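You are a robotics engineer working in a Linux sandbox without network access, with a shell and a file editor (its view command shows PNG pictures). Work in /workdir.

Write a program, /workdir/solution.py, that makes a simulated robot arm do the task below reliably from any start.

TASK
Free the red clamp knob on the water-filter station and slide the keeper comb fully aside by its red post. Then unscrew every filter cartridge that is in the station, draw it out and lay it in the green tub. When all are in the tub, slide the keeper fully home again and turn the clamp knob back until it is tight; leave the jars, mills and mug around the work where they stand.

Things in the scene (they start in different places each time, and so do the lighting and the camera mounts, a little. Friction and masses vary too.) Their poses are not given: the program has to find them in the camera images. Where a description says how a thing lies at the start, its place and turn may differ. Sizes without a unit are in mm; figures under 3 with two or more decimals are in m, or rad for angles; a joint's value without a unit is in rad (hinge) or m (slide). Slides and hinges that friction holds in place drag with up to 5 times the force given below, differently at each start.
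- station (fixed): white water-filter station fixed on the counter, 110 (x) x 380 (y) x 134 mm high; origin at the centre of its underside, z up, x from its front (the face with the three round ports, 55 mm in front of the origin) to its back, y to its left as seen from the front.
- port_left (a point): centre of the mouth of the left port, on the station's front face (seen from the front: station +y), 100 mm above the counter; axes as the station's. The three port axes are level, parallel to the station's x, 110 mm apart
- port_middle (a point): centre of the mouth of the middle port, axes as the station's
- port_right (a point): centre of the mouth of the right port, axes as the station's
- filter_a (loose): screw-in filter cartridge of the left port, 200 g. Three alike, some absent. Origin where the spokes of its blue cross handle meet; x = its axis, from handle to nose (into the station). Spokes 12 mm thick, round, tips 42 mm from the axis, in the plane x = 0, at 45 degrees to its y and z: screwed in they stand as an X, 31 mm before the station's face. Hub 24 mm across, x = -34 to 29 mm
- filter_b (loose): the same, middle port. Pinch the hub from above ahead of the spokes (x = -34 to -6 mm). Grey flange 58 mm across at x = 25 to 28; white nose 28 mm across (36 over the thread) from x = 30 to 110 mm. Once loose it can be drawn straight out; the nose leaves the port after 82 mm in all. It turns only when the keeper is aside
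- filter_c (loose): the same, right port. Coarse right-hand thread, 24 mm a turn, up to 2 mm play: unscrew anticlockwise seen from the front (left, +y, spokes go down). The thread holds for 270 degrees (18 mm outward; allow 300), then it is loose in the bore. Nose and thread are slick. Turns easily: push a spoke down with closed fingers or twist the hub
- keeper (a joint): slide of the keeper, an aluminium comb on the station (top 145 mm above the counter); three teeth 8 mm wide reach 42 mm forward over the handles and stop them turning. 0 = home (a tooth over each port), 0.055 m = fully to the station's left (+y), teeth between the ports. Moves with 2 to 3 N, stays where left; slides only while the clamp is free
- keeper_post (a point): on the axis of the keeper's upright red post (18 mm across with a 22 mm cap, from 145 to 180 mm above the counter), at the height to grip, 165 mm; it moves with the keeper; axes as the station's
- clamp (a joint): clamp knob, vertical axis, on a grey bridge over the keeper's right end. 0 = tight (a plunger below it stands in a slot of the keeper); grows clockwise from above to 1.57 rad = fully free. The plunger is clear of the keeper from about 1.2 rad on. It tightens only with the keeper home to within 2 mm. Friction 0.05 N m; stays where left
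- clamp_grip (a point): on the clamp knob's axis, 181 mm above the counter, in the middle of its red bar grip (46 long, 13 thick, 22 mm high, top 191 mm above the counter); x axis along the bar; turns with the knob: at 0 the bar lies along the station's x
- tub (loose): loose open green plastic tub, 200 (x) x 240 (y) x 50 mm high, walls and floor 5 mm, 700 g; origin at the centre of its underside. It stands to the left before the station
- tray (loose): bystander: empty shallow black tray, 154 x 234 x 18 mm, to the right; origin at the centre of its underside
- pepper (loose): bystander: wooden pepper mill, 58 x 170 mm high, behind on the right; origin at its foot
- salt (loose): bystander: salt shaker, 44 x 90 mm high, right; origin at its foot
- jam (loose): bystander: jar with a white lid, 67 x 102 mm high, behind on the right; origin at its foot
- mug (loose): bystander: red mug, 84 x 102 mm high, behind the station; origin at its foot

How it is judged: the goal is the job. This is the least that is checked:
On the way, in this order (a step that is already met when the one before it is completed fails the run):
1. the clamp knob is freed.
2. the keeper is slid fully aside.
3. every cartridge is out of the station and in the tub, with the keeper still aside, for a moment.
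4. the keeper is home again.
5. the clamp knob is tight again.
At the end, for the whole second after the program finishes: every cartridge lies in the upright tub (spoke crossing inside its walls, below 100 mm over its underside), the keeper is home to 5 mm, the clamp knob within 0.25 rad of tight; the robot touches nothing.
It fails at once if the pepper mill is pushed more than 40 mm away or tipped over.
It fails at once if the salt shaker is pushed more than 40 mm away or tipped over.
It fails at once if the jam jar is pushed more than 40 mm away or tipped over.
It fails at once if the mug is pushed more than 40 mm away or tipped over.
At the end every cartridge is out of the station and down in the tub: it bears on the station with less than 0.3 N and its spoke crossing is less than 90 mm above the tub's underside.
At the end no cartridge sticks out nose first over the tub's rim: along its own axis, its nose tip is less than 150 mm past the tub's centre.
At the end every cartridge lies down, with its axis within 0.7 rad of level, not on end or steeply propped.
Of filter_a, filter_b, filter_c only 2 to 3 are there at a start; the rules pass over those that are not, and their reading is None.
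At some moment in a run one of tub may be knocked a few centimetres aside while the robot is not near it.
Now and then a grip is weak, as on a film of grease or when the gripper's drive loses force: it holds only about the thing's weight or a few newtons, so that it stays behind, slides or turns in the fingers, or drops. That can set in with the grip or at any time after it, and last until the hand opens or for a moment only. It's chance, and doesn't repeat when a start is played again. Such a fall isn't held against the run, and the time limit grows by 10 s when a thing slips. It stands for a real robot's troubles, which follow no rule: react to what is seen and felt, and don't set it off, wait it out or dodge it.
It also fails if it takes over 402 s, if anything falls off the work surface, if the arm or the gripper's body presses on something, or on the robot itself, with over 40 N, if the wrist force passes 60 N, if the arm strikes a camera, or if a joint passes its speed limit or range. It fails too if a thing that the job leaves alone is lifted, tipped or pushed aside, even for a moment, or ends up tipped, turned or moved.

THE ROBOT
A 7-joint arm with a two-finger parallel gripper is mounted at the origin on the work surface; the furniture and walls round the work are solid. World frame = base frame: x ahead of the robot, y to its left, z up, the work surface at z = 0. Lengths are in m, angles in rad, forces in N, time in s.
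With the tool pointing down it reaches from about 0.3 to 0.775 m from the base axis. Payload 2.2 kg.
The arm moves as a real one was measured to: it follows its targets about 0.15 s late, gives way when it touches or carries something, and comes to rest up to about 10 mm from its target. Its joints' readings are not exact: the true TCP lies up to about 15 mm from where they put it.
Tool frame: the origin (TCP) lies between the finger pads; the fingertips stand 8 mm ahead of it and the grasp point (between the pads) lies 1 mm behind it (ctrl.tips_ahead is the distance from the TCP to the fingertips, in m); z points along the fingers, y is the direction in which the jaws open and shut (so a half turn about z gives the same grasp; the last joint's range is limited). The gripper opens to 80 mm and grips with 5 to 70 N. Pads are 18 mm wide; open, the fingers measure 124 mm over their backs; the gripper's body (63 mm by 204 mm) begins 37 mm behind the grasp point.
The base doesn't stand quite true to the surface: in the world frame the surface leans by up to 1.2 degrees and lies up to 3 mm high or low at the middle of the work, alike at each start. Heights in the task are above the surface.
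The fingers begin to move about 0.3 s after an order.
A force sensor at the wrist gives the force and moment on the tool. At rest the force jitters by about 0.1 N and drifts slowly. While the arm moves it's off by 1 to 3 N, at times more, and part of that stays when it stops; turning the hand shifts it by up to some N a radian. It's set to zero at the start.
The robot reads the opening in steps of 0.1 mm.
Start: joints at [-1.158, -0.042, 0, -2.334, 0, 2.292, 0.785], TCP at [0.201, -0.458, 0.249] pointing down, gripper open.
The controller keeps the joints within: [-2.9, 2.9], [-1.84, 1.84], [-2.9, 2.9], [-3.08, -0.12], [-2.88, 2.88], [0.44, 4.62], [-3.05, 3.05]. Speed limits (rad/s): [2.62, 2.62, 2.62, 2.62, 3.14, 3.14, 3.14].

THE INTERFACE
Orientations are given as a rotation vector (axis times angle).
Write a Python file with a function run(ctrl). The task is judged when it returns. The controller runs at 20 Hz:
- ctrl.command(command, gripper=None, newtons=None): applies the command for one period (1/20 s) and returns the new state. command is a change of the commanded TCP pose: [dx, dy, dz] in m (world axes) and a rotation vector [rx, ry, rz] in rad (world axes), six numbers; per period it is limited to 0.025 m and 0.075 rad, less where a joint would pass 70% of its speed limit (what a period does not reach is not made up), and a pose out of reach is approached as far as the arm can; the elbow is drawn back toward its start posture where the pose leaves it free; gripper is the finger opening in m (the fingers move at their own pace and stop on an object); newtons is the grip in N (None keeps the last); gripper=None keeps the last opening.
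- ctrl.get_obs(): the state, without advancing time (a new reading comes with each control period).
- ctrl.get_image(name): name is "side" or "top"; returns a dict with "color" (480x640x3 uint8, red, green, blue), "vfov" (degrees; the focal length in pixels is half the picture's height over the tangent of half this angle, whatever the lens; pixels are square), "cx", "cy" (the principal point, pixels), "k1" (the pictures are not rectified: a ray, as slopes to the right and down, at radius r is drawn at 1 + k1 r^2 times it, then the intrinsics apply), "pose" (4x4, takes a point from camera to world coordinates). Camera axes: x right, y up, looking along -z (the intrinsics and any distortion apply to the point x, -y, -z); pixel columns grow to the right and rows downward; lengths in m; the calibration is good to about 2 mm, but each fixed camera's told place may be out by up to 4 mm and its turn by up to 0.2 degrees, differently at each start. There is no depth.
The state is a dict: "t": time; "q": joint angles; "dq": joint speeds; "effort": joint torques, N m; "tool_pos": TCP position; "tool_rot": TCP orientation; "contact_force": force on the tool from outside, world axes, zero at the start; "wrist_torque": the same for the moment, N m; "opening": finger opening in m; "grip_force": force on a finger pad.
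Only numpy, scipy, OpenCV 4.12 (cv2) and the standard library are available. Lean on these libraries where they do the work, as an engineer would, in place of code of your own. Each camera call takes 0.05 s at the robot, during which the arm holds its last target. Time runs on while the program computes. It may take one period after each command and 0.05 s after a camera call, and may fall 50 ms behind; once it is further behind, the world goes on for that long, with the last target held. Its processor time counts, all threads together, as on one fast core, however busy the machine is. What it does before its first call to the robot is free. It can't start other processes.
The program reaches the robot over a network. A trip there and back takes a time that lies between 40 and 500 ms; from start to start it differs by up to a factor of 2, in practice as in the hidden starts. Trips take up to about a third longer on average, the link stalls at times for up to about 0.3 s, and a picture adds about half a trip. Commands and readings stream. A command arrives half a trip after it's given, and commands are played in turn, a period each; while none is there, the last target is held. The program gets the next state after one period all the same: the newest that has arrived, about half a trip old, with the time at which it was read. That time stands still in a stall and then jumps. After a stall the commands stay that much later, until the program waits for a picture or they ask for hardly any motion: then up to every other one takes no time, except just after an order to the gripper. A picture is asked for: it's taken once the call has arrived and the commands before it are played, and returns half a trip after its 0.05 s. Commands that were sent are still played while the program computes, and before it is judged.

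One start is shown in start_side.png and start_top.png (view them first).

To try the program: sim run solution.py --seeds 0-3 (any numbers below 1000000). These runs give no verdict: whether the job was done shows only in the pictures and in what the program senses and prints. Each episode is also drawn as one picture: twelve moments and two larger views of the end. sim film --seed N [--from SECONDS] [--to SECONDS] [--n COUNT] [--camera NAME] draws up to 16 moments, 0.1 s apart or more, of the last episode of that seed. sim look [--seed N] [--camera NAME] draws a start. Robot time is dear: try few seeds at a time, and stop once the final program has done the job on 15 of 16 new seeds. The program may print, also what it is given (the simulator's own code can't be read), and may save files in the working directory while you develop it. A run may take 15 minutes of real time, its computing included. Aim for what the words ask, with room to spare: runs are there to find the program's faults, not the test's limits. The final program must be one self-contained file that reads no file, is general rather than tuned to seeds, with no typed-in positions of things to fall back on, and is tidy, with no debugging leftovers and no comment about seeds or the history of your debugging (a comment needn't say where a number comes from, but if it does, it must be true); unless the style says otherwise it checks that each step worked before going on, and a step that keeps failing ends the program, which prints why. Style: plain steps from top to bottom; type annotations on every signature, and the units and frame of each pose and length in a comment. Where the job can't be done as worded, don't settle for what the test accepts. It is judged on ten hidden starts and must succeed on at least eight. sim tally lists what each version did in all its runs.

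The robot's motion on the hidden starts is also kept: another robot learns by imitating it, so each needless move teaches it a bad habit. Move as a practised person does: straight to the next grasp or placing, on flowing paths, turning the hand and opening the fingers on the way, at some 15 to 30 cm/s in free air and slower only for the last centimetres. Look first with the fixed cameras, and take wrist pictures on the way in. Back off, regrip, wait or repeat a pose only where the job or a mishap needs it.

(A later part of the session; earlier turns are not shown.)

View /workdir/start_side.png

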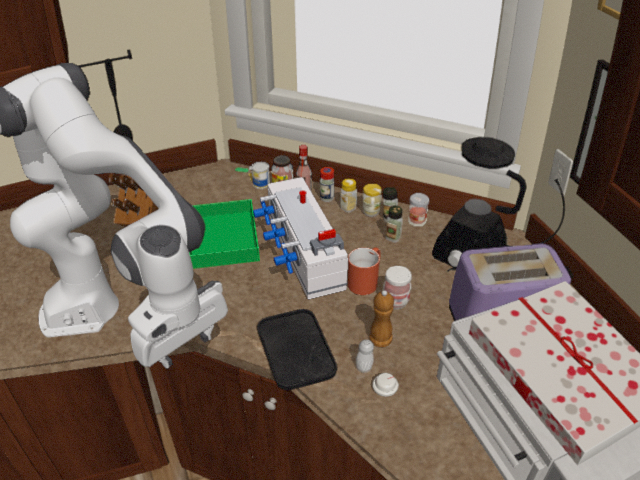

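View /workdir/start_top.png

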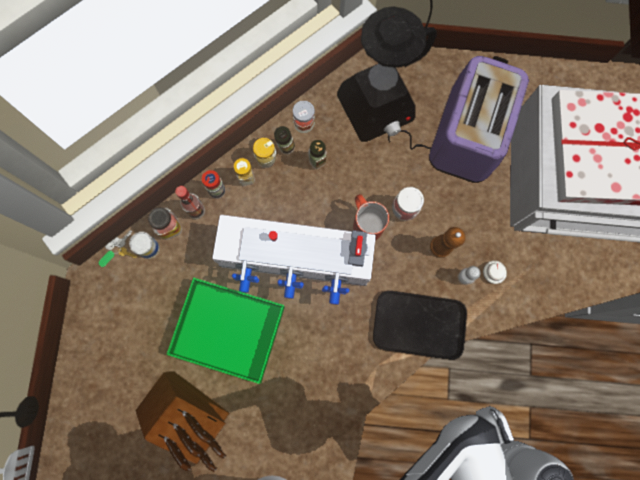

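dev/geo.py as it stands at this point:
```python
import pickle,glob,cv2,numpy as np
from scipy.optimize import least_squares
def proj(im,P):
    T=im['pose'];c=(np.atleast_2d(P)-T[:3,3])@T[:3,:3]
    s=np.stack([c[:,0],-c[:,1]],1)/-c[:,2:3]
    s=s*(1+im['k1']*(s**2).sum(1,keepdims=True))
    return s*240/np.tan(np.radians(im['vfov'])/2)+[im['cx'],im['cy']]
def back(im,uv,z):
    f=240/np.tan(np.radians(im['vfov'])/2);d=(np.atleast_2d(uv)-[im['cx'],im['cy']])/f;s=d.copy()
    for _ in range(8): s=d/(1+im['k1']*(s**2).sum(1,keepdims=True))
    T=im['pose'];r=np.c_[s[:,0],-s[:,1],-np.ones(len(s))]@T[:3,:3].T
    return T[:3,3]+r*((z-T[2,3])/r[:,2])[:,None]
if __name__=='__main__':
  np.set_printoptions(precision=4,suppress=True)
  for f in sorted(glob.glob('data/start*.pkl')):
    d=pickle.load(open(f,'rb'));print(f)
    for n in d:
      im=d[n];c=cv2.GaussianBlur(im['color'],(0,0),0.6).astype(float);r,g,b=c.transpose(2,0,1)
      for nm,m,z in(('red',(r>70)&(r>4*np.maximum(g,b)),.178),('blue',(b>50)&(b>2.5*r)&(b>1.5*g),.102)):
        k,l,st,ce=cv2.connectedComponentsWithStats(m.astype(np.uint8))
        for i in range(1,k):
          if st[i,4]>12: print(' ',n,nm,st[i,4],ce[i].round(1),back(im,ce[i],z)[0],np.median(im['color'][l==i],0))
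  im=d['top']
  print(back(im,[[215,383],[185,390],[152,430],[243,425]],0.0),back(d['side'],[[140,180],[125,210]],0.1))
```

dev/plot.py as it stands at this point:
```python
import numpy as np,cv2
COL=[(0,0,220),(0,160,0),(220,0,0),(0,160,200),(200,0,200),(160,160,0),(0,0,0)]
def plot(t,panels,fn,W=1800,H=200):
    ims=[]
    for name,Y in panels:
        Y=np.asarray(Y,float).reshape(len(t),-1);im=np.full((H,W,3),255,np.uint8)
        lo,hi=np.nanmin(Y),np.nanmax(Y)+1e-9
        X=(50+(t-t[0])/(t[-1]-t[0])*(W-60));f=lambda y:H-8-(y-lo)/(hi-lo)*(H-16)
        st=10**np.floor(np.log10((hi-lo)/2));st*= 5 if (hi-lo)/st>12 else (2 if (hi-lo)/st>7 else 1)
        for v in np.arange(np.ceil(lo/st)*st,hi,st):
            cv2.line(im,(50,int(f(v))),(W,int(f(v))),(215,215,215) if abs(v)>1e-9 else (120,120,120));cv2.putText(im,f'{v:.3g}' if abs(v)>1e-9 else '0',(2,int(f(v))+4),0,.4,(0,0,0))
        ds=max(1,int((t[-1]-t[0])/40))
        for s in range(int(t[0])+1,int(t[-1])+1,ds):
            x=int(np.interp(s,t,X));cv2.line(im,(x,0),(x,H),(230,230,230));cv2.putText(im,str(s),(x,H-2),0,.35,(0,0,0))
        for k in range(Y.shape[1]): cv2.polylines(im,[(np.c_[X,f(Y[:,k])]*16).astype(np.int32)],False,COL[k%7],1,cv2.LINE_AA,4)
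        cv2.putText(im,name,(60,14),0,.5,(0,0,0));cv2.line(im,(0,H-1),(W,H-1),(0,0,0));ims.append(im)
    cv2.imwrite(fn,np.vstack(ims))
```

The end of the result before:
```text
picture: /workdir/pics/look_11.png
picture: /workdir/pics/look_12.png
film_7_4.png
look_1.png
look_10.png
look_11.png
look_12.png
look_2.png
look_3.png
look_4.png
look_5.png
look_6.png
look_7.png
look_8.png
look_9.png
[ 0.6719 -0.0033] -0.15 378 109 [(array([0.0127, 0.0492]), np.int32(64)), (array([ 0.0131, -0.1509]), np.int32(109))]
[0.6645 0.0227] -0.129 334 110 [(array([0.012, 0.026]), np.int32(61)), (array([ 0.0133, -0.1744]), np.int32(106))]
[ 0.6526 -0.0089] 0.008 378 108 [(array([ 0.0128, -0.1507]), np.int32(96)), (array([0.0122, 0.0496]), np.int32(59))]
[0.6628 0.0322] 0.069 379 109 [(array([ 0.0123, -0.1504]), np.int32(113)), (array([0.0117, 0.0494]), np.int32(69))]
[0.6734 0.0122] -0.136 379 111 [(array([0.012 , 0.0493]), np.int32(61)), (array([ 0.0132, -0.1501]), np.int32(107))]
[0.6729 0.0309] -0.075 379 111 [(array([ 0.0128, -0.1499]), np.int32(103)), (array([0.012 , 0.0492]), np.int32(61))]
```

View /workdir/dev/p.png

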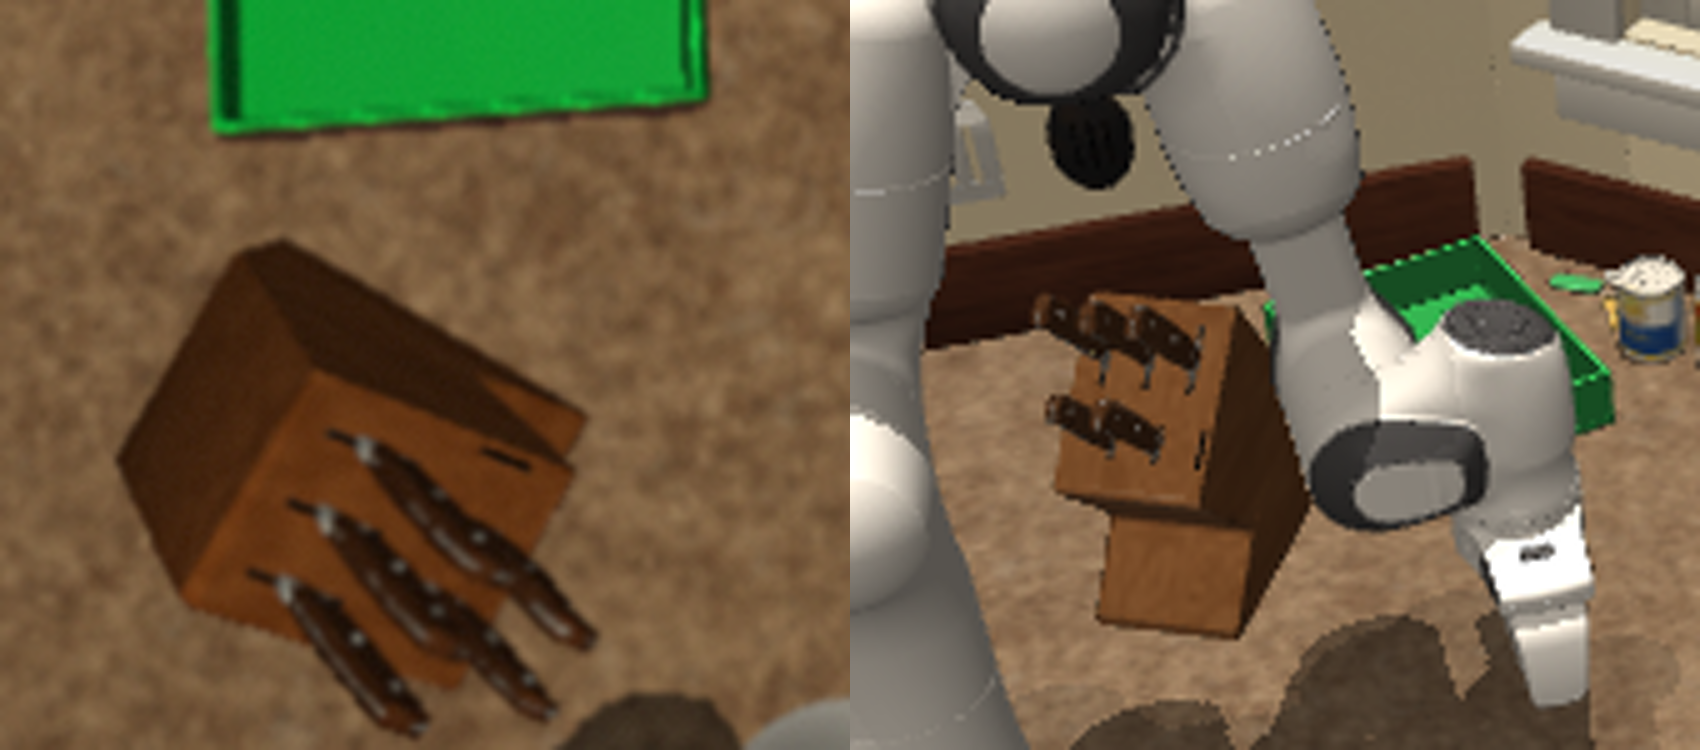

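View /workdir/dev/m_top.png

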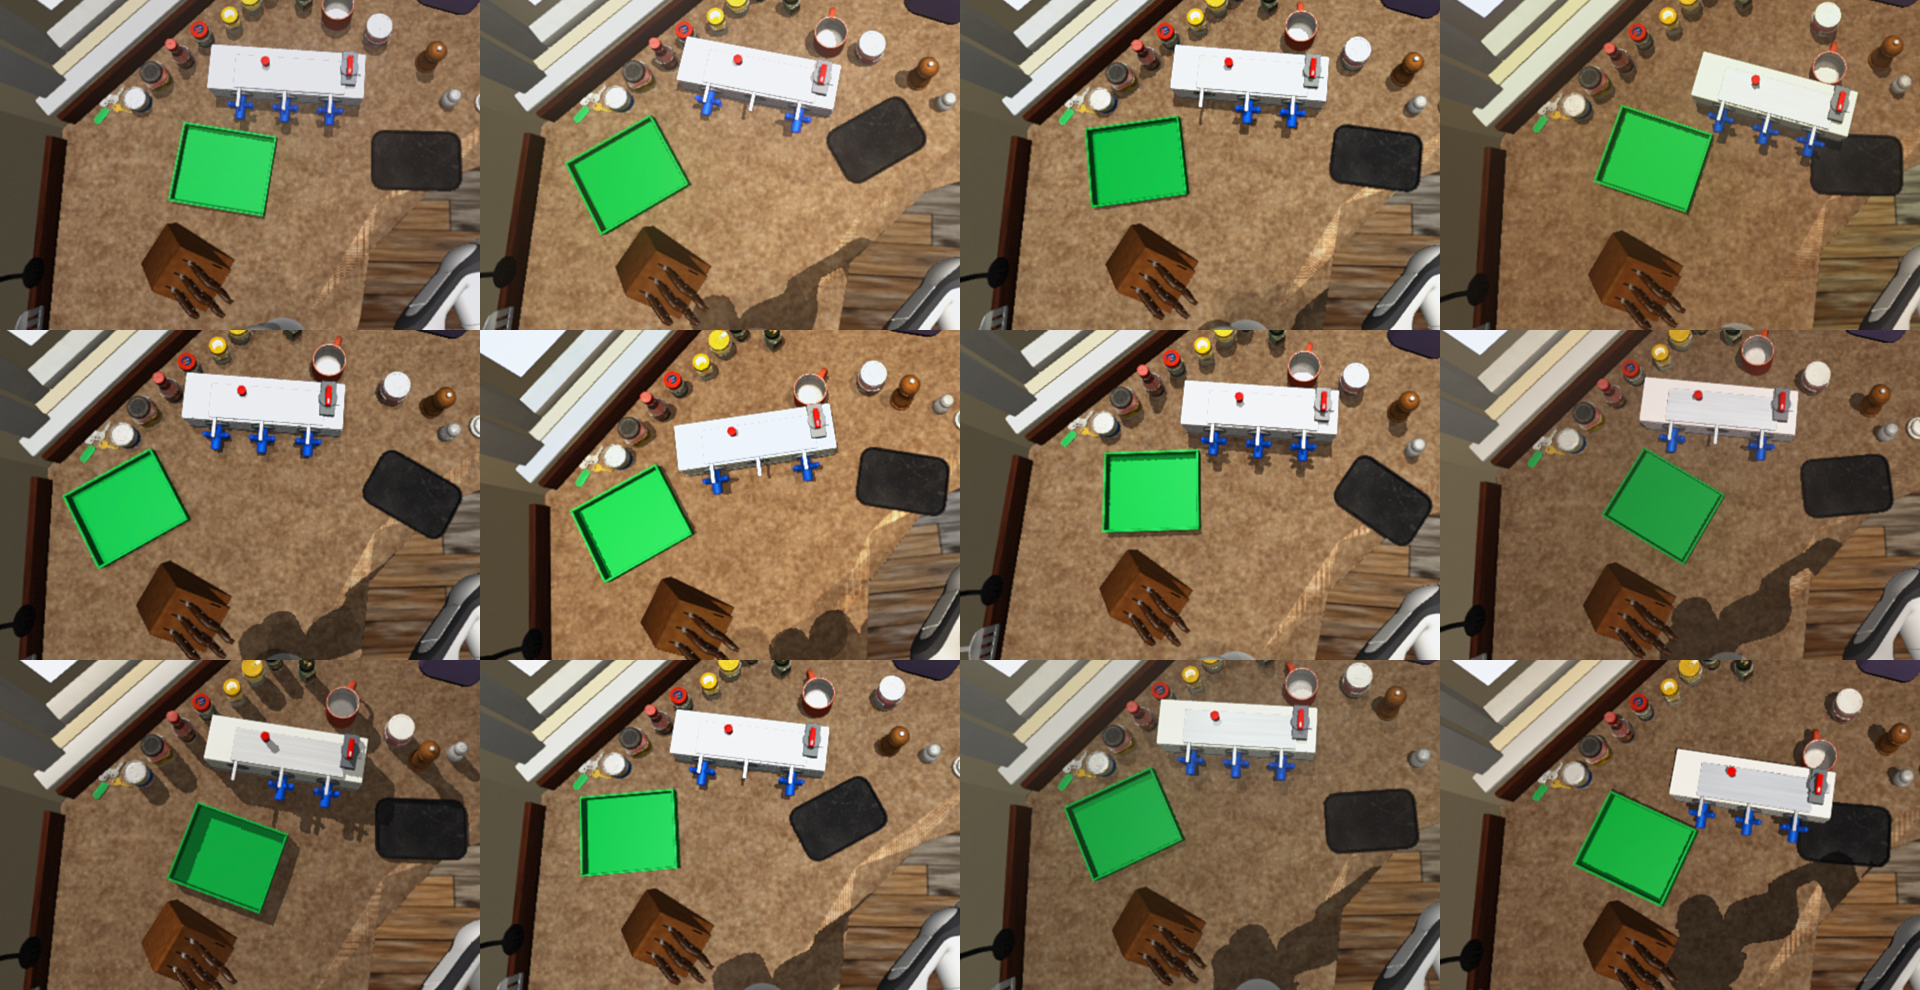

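```bash
cd /workdir; cat > dev/an4.py <<'E'
import pickle,glob,numpy as np
from geo import *
np.set_printoptions(precision=3,suppress=True)
fs=sorted(glob.glob('data/start*.pkl'))
top=pickle.load(open(fs[3],'rb'))['top'];side=dict(pickle.load(open(fs[4],'rb'))['side'])
for k1,cx,cy in((side['k1'],side['cx'],side['cy']),(0,320,240)):
  side.update(k1=k1,cx=cx,cy=cy)
  for n,a,b in (('apex1',(315,370),(1235,305)),('apex2',(185,600),(1095,293)),('knife',(590,635),(1150,320)),('knife3',(420,725),(1045,305)),('front',(572,467),(1198,505)),('foot',(585,415),(1240,637)),('back',(283,240),(1310,490))):
    u=np.array(a)/5+[120,330];v=((np.array(b)-[850,0])/5+[90,120])*640/600
    r=least_squares(lambda p:np.r_[proj(top,p)[0]-u,proj(side,p)[0]-v],[.2,.2,.1]);print(n,r.x,r.fun)
E
python3 dev/an4.py
```

```text
apex1 [0.276 0.228 0.152] [  2.195 -14.747 -20.185   0.459]
apex2 [0.183 0.283 0.153] [  2.346 -16.905 -24.253  -0.744]
knife [0.193 0.089 0.259] [  2.957 -21.543 -29.821  -0.585]
knife3 [0.147 0.163 0.234] [  2.387 -18.035 -25.862  -1.269]
front [0.226 0.122 0.088] [  2.234 -15.491 -19.826   0.363]
foot [ 0.238  0.132 -0.033] [  2.31  -15.725 -19.196   0.682]
back [ 0.321  0.296 -0.062] [  2.043 -13.215 -16.805   0.938]
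apex1 [0.276 0.219 0.192] [  1.945 -13.103 -17.436   0.492]
apex2 [0.187 0.273 0.19 ] [  2.254 -16.26  -22.141  -0.516]
knife [0.196 0.085 0.29 ] [  2.849 -20.783 -27.445  -0.372]
knife3 [0.153 0.157 0.266] [  2.365 -17.876 -24.09   -1.013]
front [0.228 0.116 0.129] [  2.    -13.904 -17.237   0.272]
foot [0.239 0.126 0.015] [  2.048 -13.987 -16.619   0.467]
back [ 0.318  0.283 -0.01 ] [  1.717 -11.144 -13.935   0.753]
```

```bash
cd /workdir; cat > solution.py <<'E'
"""Take the cartridges out of the water-filter station and lay them in the tub."""
from __future__ import annotations

from collections import deque
from dataclasses import dataclass
from itertools import permutations
from typing import Any, Callable

import cv2
import numpy as np
from scipy.optimize import least_squares
from scipy.spatial.transform import Rotation

Array = np.ndarray
Image = dict[str, Any]
DT = 0.05
TIPS = 0.008
PORT_Y = (0.110, 0.0, -0.110)
FACE_X = -0.055
AXIS_Z = 0.100
SPOKES_X = FACE_X - 0.031
KNOB_XY = (0.0125, -0.150)
POST_XY = (0.012, 0.050)


class Failure(Exception):
    pass


@dataclass
class Frame:
    origin: Array
    yaw: float

    def world(self, points: Any) -> Array:
        return Rotation.from_euler("z", self.yaw).apply(points) + self.origin

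    def local(self, points: Any) -> Array:
        return Rotation.from_euler("z", -self.yaw).apply(points - self.origin)

    def pose(self, x: float, y: float, z: float, yaw: float = 0.0, pitch: float = 0.0) -> Array:
        return np.r_[self.world([x, y, z]), self.yaw + yaw, pitch]


def focal(image: Image) -> float:
    return image["color"].shape[0] / 2 / np.tan(np.radians(image["vfov"]) / 2)


def project(image: Image, points: Array) -> Array:
    seen = (np.atleast_2d(points) - image["pose"][:3, 3]) @ image["pose"][:3, :3]
    slopes = seen[:, :2] * [1, -1] / -seen[:, 2:]
    slopes *= 1 + image["k1"] * (slopes**2).sum(axis=1, keepdims=True)
    return slopes * focal(image) + [image["cx"], image["cy"]]


def unproject(image: Image, pixels: Array, height: float) -> Array:
    f = focal(image)
    matrix = np.array([[f, 0, image["cx"]], [0, f, image["cy"]], [0, 0, 1]])
    slopes = cv2.undistortPoints(np.asarray(pixels, float).reshape(-1, 1, 2), matrix,
                                 np.array([image["k1"], 0, 0, 0]))[:, 0]
    rays = np.c_[slopes * [1, -1], -np.ones(len(slopes))] @ image["pose"][:3, :3].T
    eye = image["pose"][:3, 3]
    return eye + rays * (height - eye[2]) / rays[:, 2:]


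def colour_mask(image: Image, colour: str) -> Array:
    r, g, b = cv2.split(cv2.GaussianBlur(image["color"], (0, 0), 0.6).astype(np.float32))
    if colour == "red":
        mask = (r - np.maximum(g, b) > 45) & (np.maximum(g, b) < 0.52 * r) & (g - b < 0.15 * r)
    elif colour == "blue":
        mask = (b - r > 30) & (r < 0.6 * b) & (g < 0.8 * b)
    else:
        mask = (g - np.maximum(r, b) > 12) & (np.maximum(r, b) < 0.72 * g)
    return mask.astype(np.uint8)


def blobs(image: Image, colour: str, height: float, least: int, most: int) -> Array:
    _, _, stats, centres = cv2.connectedComponentsWithStats(colour_mask(image, colour))
    fitting = centres[(stats[:, cv2.CC_STAT_AREA] >= least) & (stats[:, cv2.CC_STAT_AREA] <= most)]
    return unproject(image, fitting, height) if len(fitting) else np.zeros((0, 3))


def blue_points(image: Image, height: float) -> Array:
    return unproject(image, np.argwhere(colour_mask(image, "blue"))[:, ::-1], height)


def find_station(top: Image) -> tuple[Frame, list[float]]:
    blue = blue_points(top, AXIS_Z)
    span = np.subtract(POST_XY, KNOB_XY)
    for knob in blobs(top, "red", 0.186, 50, 180):
        for post in blobs(top, "red", 0.175, 30, 110):
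            seen = (post - knob)[:2]
            if abs(np.linalg.norm(seen) - np.linalg.norm(span)) > 0.008:
                continue
            station = Frame(np.zeros(3), np.arctan2(seen[1], seen[0]) - np.arctan2(span[1], span[0]))
            station.origin = np.r_[knob[:2], 0] - station.world([*KNOB_XY, 0])
            local = station.local(blue)[:, :2]
            ports = [y for y in PORT_Y if (np.linalg.norm(local - [SPOKES_X, y], axis=1) < 0.03).sum() > 100]
            if len(ports) >= 2:
                return station, ports
    raise Failure("the station is not in view")


def find_tub(images: list[Image], last: Frame | None = None) -> Frame:
    corners = np.array([[x, y, z] for x in (-0.1, 0.1) for y in (-0.12, 0.12) for z in (0, 0.05)])
    outlines = []
    for image in images:
        contours, _ = cv2.findContours(colour_mask(image, "green"), cv2.RETR_EXTERNAL, cv2.CHAIN_APPROX_NONE)
        parts = [c[::2, 0] for c in contours if cv2.contourArea(c) > 200]
        if parts:
            outlines.append((image, np.vstack(parts).astype(float)))
    if last is None:
        (x, y), (w, h), turn = cv2.minAreaRect(unproject(*outlines[0], 0.05)[:, :2].astype(np.float32))
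        last = Frame(np.array([x, y, 0]), (np.radians(turn + (90 if w > h else 0)) + np.pi / 2) % np.pi - np.pi / 2)

    def misfit(x: Array) -> Array:
        gaps = []
        for image, outline in outlines:
            pixels = project(image, Frame(np.r_[x[:2], 0], x[2]).world(corners))
            hull = pixels[cv2.convexHull(pixels.astype(np.float32), returnPoints=False)[:, 0]]
            edges = np.roll(hull, -1, axis=0) - hull
            normals = edges[:, ::-1] * [1, -1] / np.linalg.norm(edges, axis=1, keepdims=True)
            outside = (outline @ normals.T - (hull * normals).sum(axis=1)).max(axis=1) + 0.3
            gaps.append(np.where(outside > 0, outside, 1.5 * np.tanh(outside / 1.5)))
        return np.concatenate(gaps)

    x = least_squares(misfit, [*last.origin[:2], last.yaw], x_scale=[1, 1, 8], xtol=1e-4, max_nfev=25).x
    return Frame(np.r_[x[:2], 0], x[2])


LINKS = ((0, 0.333, 0), (0, 0, -1), (0, 0.316, 1), (0.0825, 0, 1), (-0.0825, 0.384, -1), (0, 0, 1), (0.088, 0, 1))
PLAY = np.array([0.003, 0.018, 0.003, 0.012, 0.015, 0.026, 0.013])
BLEND = np.hanning(9)[1:-1] / np.hanning(9).sum()
LEAD = 0.08


def jacobian(q: Array) -> Array:
    turn, origin, axes, origins = np.eye(3), np.zeros(3), [], []
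    for (a, d, twist), angle in zip(LINKS, q):
        flat, c, s = float(twist == 0), np.cos(angle), np.sin(angle)
        origin = origin + turn @ [a, -d * twist, d * flat]
        turn = turn @ [[c, -s, 0], [s * flat, c * flat, -twist], [s * twist, c * twist, flat]]
        axes.append(turn[:, 2])
        origins.append(origin)
    tcp = origin + 0.21 * turn[:, 2]
    return np.vstack([np.cross(axes, tcp - np.array(origins)).T, np.transpose(axes)])


def attitude(pose: Array) -> Rotation:
    return Rotation.from_euler("xyz", [np.pi, -pose[4], pose[3]])


def capped(vector: Array, limit: float) -> Array:
    return vector * min(1.0, limit / (np.linalg.norm(vector) + 1e-12))


class Arm:
    def __init__(self, ctrl: Any) -> None:
        self.ctrl = ctrl
        self.state = ctrl.get_obs()
        self.sent_pos = self.pos.copy()
        self.sent_rot = Rotation.from_rotvec(self.state["tool_rot"])
        self.aim = np.r_[self.pos, self.yaw, 0.0]
        self.recent = np.tile(self.aim, (len(BLEND), 1))
        self.goal = self.aim.copy()
        self.play = np.zeros(7)
        self.grip: tuple[float | None, float | None] = (None, None)
        self.forces: deque[Array] = deque([np.zeros(3)], maxlen=8)

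    @property
    def pos(self) -> Array:
        return self.state["tool_pos"]

    @property
    def yaw(self) -> float:
        x_axis = Rotation.from_rotvec(self.state["tool_rot"]).apply([1, 0, 0])
        return float(np.arctan2(x_axis[1], x_axis[0]))

    @property
    def force(self) -> Array:
        return self.state["contact_force"]

    @property
    def opening(self) -> float:
        return self.state["opening"]

    def fingers(self, opening: float, newtons: float = 30.0) -> None:
        self.grip = (opening, newtons)

    def step(self) -> None:
        self.recent = np.vstack([self.recent[1:], self.aim])
        goal = BLEND @ self.recent
        rot = attitude(goal)
        motion = np.r_[goal[:3] - self.goal[:3], (rot * attitude(self.goal).inv()).as_rotvec()]
        self.goal = goal
        jac = jacobian(self.state["q"])
        turning = np.linalg.lstsq(jac, motion, rcond=None)[0]
        self.play = np.clip(self.play + np.clip(turning / 0.0015, -0.7, 0.7), -1, 1)
        ahead = jac @ (PLAY * self.play) + motion * LEAD / DT
        shift = capped(goal[:3] + ahead[:3] - self.sent_pos, 0.022)
        spin = capped((Rotation.from_rotvec(ahead[3:]) * rot * self.sent_rot.inv()).as_rotvec(), 0.07)
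        self.sent_pos += shift
        self.sent_rot = Rotation.from_rotvec(spin) * self.sent_rot
        self.state = self.ctrl.command(np.r_[shift, spin], *self.grip)
        self.forces.append(self.force)

    def move(self, pose: Array, speed: float = 0.25, until: Callable[[], bool] | None = None) -> bool:
        change = pose - self.aim
        seconds = max(np.linalg.norm(change[:3]) / speed, np.linalg.norm(change[3:]) / 1.15)
        count = max(1, round(seconds / DT))
        for _ in range(count):
            self.aim = self.aim + change / count
            self.step()
            if until and until():
                return True
        return False

    def wait(self, seconds: float, until: Callable[[], bool] | None = None) -> bool:
        for _ in range(round(seconds / DT)):
            self.step()
            if until and until():
                return True
        return False

    def stop_at(self, pos: Array) -> None:
        self.aim = np.r_[pos, self.goal[3:]]
        self.goal = self.aim.copy()
        self.recent[:] = self.aim
        self.play[:] = 0

    def give_way(self) -> bool:
        shift = 0.2 * (self.pos - self.goal[:3])[:2]
        self.aim[:2] += shift
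        self.goal[:2] += shift
        self.recent[:, :2] += shift
        self.play[:6] *= 0.7
        return False

    def feel(self, pose: Array, speed: float, newtons: float) -> bool:
        direction = pose[:3] - self.aim[:3]
        direction /= np.linalg.norm(direction)
        rest = np.median(self.forces, axis=0)

        def resisted() -> bool:
            return (rest - self.force) @ direction > newtons

        return self.move(pose, speed, resisted) or self.wait(0.6, resisted)

    def close(self, newtons: float) -> float:
        self.fingers(0.0, newtons)
        start = self.opening
        openings: deque[tuple[float, float]] = deque(maxlen=3)
        def shut() -> bool:
            if not openings or self.state["t"] > openings[-1][0]:
                openings.append((self.state["t"], self.opening))
            if self.state["grip_force"] > 3:
                self.give_way()
            return len(openings) == 3 and self.opening < start - 0.002 and openings[0][1] - self.opening < 0.0003
        self.wait(2.5, shut)
        return self.opening

    def release(self, opening: float) -> None:
        start = self.opening
        self.fingers(opening)
        self.wait(1.5, lambda: self.opening > start + 0.002)


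def run(ctrl: Any) -> None:
    arm = Arm(ctrl)
    mark = getattr(ctrl, "mark", lambda *a: None)
    ctrl.arm = arm
    top = ctrl.get_image("top")
    st, ports = find_station(top)
    tub = find_tub([top])
    print(st, ports, tub)
    cam = Frame(st.origin.copy(), st.yaw)
    kx, ky = KNOB_XY
    px, py = POST_XY
    arm.fingers(0.040)
    arm.move(st.pose(kx - 0.03, ky - 0.02, 0.235), 0.28)
    arm.move(st.pose(kx, ky, 0.222), 0.12)
    arm.move(st.pose(kx, ky, 0.196), 0.07)
    print("touch", arm.feel(st.pose(kx, ky, 0.155), 0.025, 4), st.local(arm.pos), arm.force)
    st.origin[2] = arm.pos[2] - 0.170 - TIPS
    arm.stop_at(arm.pos)
    arm.move(arm.aim + [0, 0, 0.003, 0, 0], 0.05)
    print("knob", arm.close(30), st.local(arm.pos), arm.force)
    arm.wait(0.2, arm.give_way)
    dy = st.local(arm.pos)[1] - ky
    mark("knob")
    for _ in range(28):
        arm.aim[3] -= np.pi / 2 / 28
        arm.step()
        arm.give_way()
    arm.wait(0.6, arm.give_way)
    print("turned", arm.opening, st.local(arm.pos), arm.force, arm.yaw - st.yaw, arm.state["wrist_torque"])
    dx = st.local(arm.pos)[0] - kx
    st.origin = st.world([dx, dy, 0])
    print("offset", st.origin - cam.origin)
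    arm.release(0.045)
    arm.move(st.pose(kx, ky, 0.222, -np.pi / 2), 0.15)
    arm.move(st.pose(px, py, 0.212))
    mark("over post", True)
    arm.move(st.pose(px, py, 0.165), 0.1)
    print("touch", arm.feel(st.pose(px, py, 0.135), 0.025, 4), st.local(arm.pos), arm.force)
    arm.stop_at(arm.pos)
    arm.move(st.pose(px, py, 0.166), 0.05)
    print("post", arm.close(50), st.local(arm.pos), arm.force)
    arm.move(st.pose(px, py + 0.05, 0.166), 0.08)
    arm.forces.extend([np.zeros(3)] * 8)
    print("aside", arm.feel(st.pose(px, py + 0.085, 0.166), 0.025, 20), st.local(arm.pos), arm.force, arm.opening)
    arm.stop_at(arm.pos)
    arm.release(0.04)
    print("released", st.local(arm.pos), arm.force)
    arm.move(st.pose(px, py + 0.055, 0.205), 0.15)
    mark("aside", True)
    slots = (0.07, 0, -0.07) if len(ports) == 3 else (0.045, -0.045)
    for y, slot in list(zip(ports, slots))[:1]:
        def at(out: float, side: float, up: float, pitch: float = 0.0) -> Array:
            return st.pose(SPOKES_X - out, y + side, AXIS_Z + up + TIPS, 0, pitch)
        arm.fingers(0.0)
        arm.move(at(0.003, 0.022, 0.095))
        arm.move(at(0.003, 0.022, 0.05), 0.12)
        arm.move(at(0.003, 0.028, 0.009), 0.07)
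        arm.wait(0.15)
        for k in range(3):
            mark(f"stroke{k}", True)
            o = 0.007 + 0.006 * k
            for side, up, v in ((0.028, 0.058, 0.14), (-0.028, 0.058, 0.14), (-0.028, 0.019, 0.1), (0.022, 0.019, 0.08), (0.029, 0.009, 0.05)):
                arm.move(at(o, side, up), v)
            arm.wait(0.15)
        mark("unscrewed", True)
        arm.move(at(0.042, 0.028, 0.026, 0.08), 0.1)
        arm.fingers(0.046)
        arm.move(at(0.042, 0.0, 0.026, 0.08), 0.08)
        arm.wait(1, lambda: arm.opening > 0.02)
        mark("open", True)
        arm.move(at(0.041, 0.0, -0.006, 0.08), 0.07)
        print("hub", arm.close(60), st.local(arm.pos), arm.force)
        mark("hub", True)
        arm.move(arm.aim + np.r_[st.world([-0.09, 0, 0]) - st.origin, 0, 0], 0.09)
        mark("out", True)
        tub.origin[2] = st.origin[2]
        tub.origin[:2] += (st.origin - cam.origin)[:2]
        arm.move(tub.pose(-0.055, slot, 0.12, 0, -0.05), 0.2)
        arm.move(tub.pose(-0.055, slot, 0.06, 0, -0.08), 0.12)
        print("laid", arm.feel(tub.pose(-0.055, slot, 0.02, 0, -0.08), 0.03, 4), tub.local(arm.pos), arm.force)
        arm.stop_at(arm.pos)
        arm.release(0.04)
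        mark("laid", True)
        arm.move(tub.pose(-0.055, slot, 0.16), 0.2)
        mark("up", True)
E
cat > dev/wrap.py <<'E'
import pickle,time,sys,glob,traceback,numpy as np
np.set_printoptions(precision=4,suppress=True)
class W:
    tips_ahead=.008
    def __init__(s,c): s.c=c;s.log=[];s.ims=[];s.arm=None
    def get_obs(s): return s.c.get_obs()
    def command(s,cmd,g=None,n=None):
        o=s.c.command(cmd,g,n);a=s.arm
        s.log.append(dict(o,goal=a.goal.copy(),sent=a.sent_pos.copy(),srot=a.sent_rot.as_rotvec(),g=g,play=a.play.copy()));return o
    def get_image(s,n,tag=''):
        im=s.c.get_image(n);s.ims.append(dict(im,name=n,tag=tag,k=len(s.log),obs=s.c.get_obs()));return im
    def mark(s,tag,pic=False):
        print('--',tag,len(s.log)*.05)
        if pic: s.arm.wait(.35);s.get_image('top',tag);s.get_image('side',tag)
def run(ctrl):
    w=W(ctrl);m=type(sys)('sol');sys.modules['sol']=m
    exec(compile(open('/workdir/solution.py').read(),'solution.py','exec'),m.__dict__)
    try: m.run(w)
    except Exception: print(traceback.format_exc())
    fn=f'/workdir/data/run{int(time.time()*100)%10**8}.pkl';print(fn);pickle.dump((w.log,w.ims),open(fn,'wb'))
E
cat > dev/t1.py <<'E'
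import sys,pickle,glob,time,numpy as np;sys.path.insert(0,'.')
import solution as S
np.set_printoptions(precision=4,suppress=True)
for f in sorted(glob.glob('data/start*.pkl')):
    d=pickle.load(open(f,'rb'));t=time.time();print(S.find_station(d['top']),S.find_tub([d['top']]),S.find_tub([d['top'],d['side']]),round(time.time()-t,2))
E
python3 dev/t1.py && sim run dev/wrap.py --seeds 3
```

```text
(Frame(origin=array([ 0.6719, -0.0042,  0.    ]), yaw=np.float64(-0.15017557705537143)), [0.11, -0.11]) Frame(origin=array([0.415 , 0.1697, 0.    ]), yaw=np.float64(-0.19412240136394432)) Frame(origin=array([0.4149, 0.1701, 0.    ]), yaw=np.float64(-0.19450215088832504)) 0.06
(Frame(origin=array([ 0.6612, -0.0019,  0.    ]), yaw=np.float64(-0.12677591034172786)), [0.0, -0.11]) Frame(origin=array([0.4858, 0.2122, 0.    ]), yaw=np.float64(-0.01883949901386817)) Frame(origin=array([0.4855, 0.2136, 0.    ]), yaw=np.float64(-0.019618552827279614)) 0.06
(Frame(origin=array([ 0.6522, -0.0091,  0.    ]), yaw=np.float64(0.007562845220153047)), [0.11, 0.0, -0.11]) Frame(origin=array([0.4025, 0.1564, 0.    ]), yaw=np.float64(-0.4476958132435077)) Frame(origin=array([0.4028, 0.1562, 0.    ]), yaw=np.float64(-0.4485746932117128)) 0.04
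(Frame(origin=array([0.6618, 0.032 , 0.    ]), yaw=np.float64(0.06925677378710993)), [0.11, 0.0, -0.11]) Frame(origin=array([0.4517, 0.1962, 0.    ]), yaw=np.float64(0.04780782158431143)) Frame(origin=array([0.4527, 0.1949, 0.    ]), yaw=np.float64(0.05179264835710295)) 0.05
(Frame(origin=array([0.6732, 0.0119, 0.    ]), yaw=np.float64(-0.1259401876572468)), [0.0, -0.11]) Frame(origin=array([0.4148, 0.3916, 0.    ]), yaw=np.float64(0.21076259025211896)) Frame(origin=array([0.4147, 0.3924, 0.    ]), yaw=np.float64(0.21131020948649415)) 0.06
(Frame(origin=array([0.6725, 0.031 , 0.    ]), yaw=np.float64(-0.07870167432539854)), [0.0, -0.11]) Frame(origin=array([0.4706, 0.1561, 0.    ]), yaw=np.float64(-0.30659622189864333)) Frame(origin=array([0.4703, 0.1578, 0.    ]), yaw=np.float64(-0.30565114453087094)) 0.05
seed 3: ran (43.24 s)
  peaks (forces smoothed over 0.04 s; joint_speed as a share of its limit): {'wrist_N': 46.19, 'joint_speed': 0.39}
  printed:
    Frame(origin=array([ 0.6523, -0.0091,  0.    ]), yaw=np.float64(0.008496527971434187)) [0.11, 0.0, -0.11] Frame(origin=array([0.4026, 0.1565, 0.    ]), yaw=np.float64(-0.4477003604041164))
    touch True [ 0.0082 -0.1501  0.1836] [-18.4677   6.8744  40.4639]
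    knob 0.012875 [ 0.009  -0.1535  0.1893] [-0.093  -1.6307  1.3646]
    -- knob 4.15
    turned 0.012875 [ 0.0141 -0.1476  0.1895] [ 6.0096 -0.4753  5.3283] -1.5669415219749325 [ 0.0094 -1.2606  0.044 ]
    offset [ 0.0017 -0.0035  0.0056]
    -- over post 8.4
    touch True [0.0068 0.0473 0.156 ] [-15.2994   1.2772  46.2815]
    post 0.017304 [0.0136 0.0519 0.1664] [-1.4163 -0.4866  1.344 ]
    aside False [0.0136 0.1081 0.1668] [  3.6888 -19.5138   7.2105] 0.017304
    released [0.0137 0.1069 0.1667] [-0.7451 -0.1458 -0.3873]
    -- aside 14.200000000000001
    -- stroke0 16.05
    -- stroke1 18.6
    -- stroke2 21.150000000000002
    -- unscrewed 23.650000000000002
    -- open 25.05
    hub 0.000412 [-0.1311  0.1041  0.0938] [-0.2747 -0.0078 -0.2364]
    -- hub 27.05
    -- out 28.400000000000002
    laid False [-0.0541  0.0712  0.0199] [-0.018  -0.0552 -0.1824]
    -- laid 32.550000000000004
    -- up 33.6
    /workdir/data/run22550570.pkl
seed 3 drawn, picture: /workdir/pics/film_8_3.png
1 run
```

```bash
cd /workdir; cat > dev/show.py <<'E'
import pickle,sys,glob,numpy as np,cv2,os
from plot import plot
f=sys.argv[1] if len(sys.argv)>1 and sys.argv[1]!='-' else max(glob.glob('data/run*'),key=os.path.getmtime)
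L,I=pickle.load(open(f,'rb'));a,b=(float(sys.argv[2]),float(sys.argv[3])) if len(sys.argv)>3 else (0,1e9)
t=np.arange(len(L))*.05;m=(t>=a)&(t<=b);g=lambda k:np.array([l[k] for l in L])
G=g('goal');P=g('tool_pos');k=int(sys.argv[4]) if len(sys.argv)>4 else 7;Gd=np.r_[[G[0]]*k,G[:-k]]
c=np.median(P[m],0)
plot(t[m],[(n,np.c_[Gd[m,i],P[m,i],g('sent')[m,i]]*1e3) for i,n in enumerate('xyz')]+[('err',((P-Gd[:,:3])[m]*1e3).clip(-12,12)),('F',g('contact_force')[m]),('M',g('wrist_torque')[m].clip(-1,1)),('open/grip',np.c_[g('opening')*1e3,g('grip_force')][m])],'dev/p.png',H=200)
E
cat > dev/ims.py <<'E'
import pickle,sys,glob,numpy as np,cv2,os
f=sys.argv[1] if len(sys.argv)>1 and sys.argv[1]!='-' else max(glob.glob('data/run*'),key=os.path.getmtime)
L,I=pickle.load(open(f,'rb'));n=sys.argv[2];x0,y0,x1,y1,z,cols=map(int,sys.argv[3:9]);o=[]
for im in I:
    if im['name']==n:
        c=cv2.resize(im['color'][y0:y1,x0:x1,::-1],None,fx=z,fy=z,interpolation=cv2.INTER_CUBIC);cv2.putText(c,f"{im['tag']} {im['k']*.05:.1f}",(5,20),0,.7,(0,255,255),2);o.append(c)
while len(o)%cols:o.append(o[0]*0)
cv2.imwrite(f'dev/i_{n}.png',np.vstack([np.hstack(o[i:i+cols]) for i in range(0,len(o),cols)]))
E
python3 dev/show.py - 2.5 29; python3 dev/ims.py - side 200 150 360 270 3 4; python3 dev/ims.py - top 100 160 420 440 1 5
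```

View /workdir/dev/p.png

View /workdir/dev/i_side.png

View /workdir/dev/i_top.png

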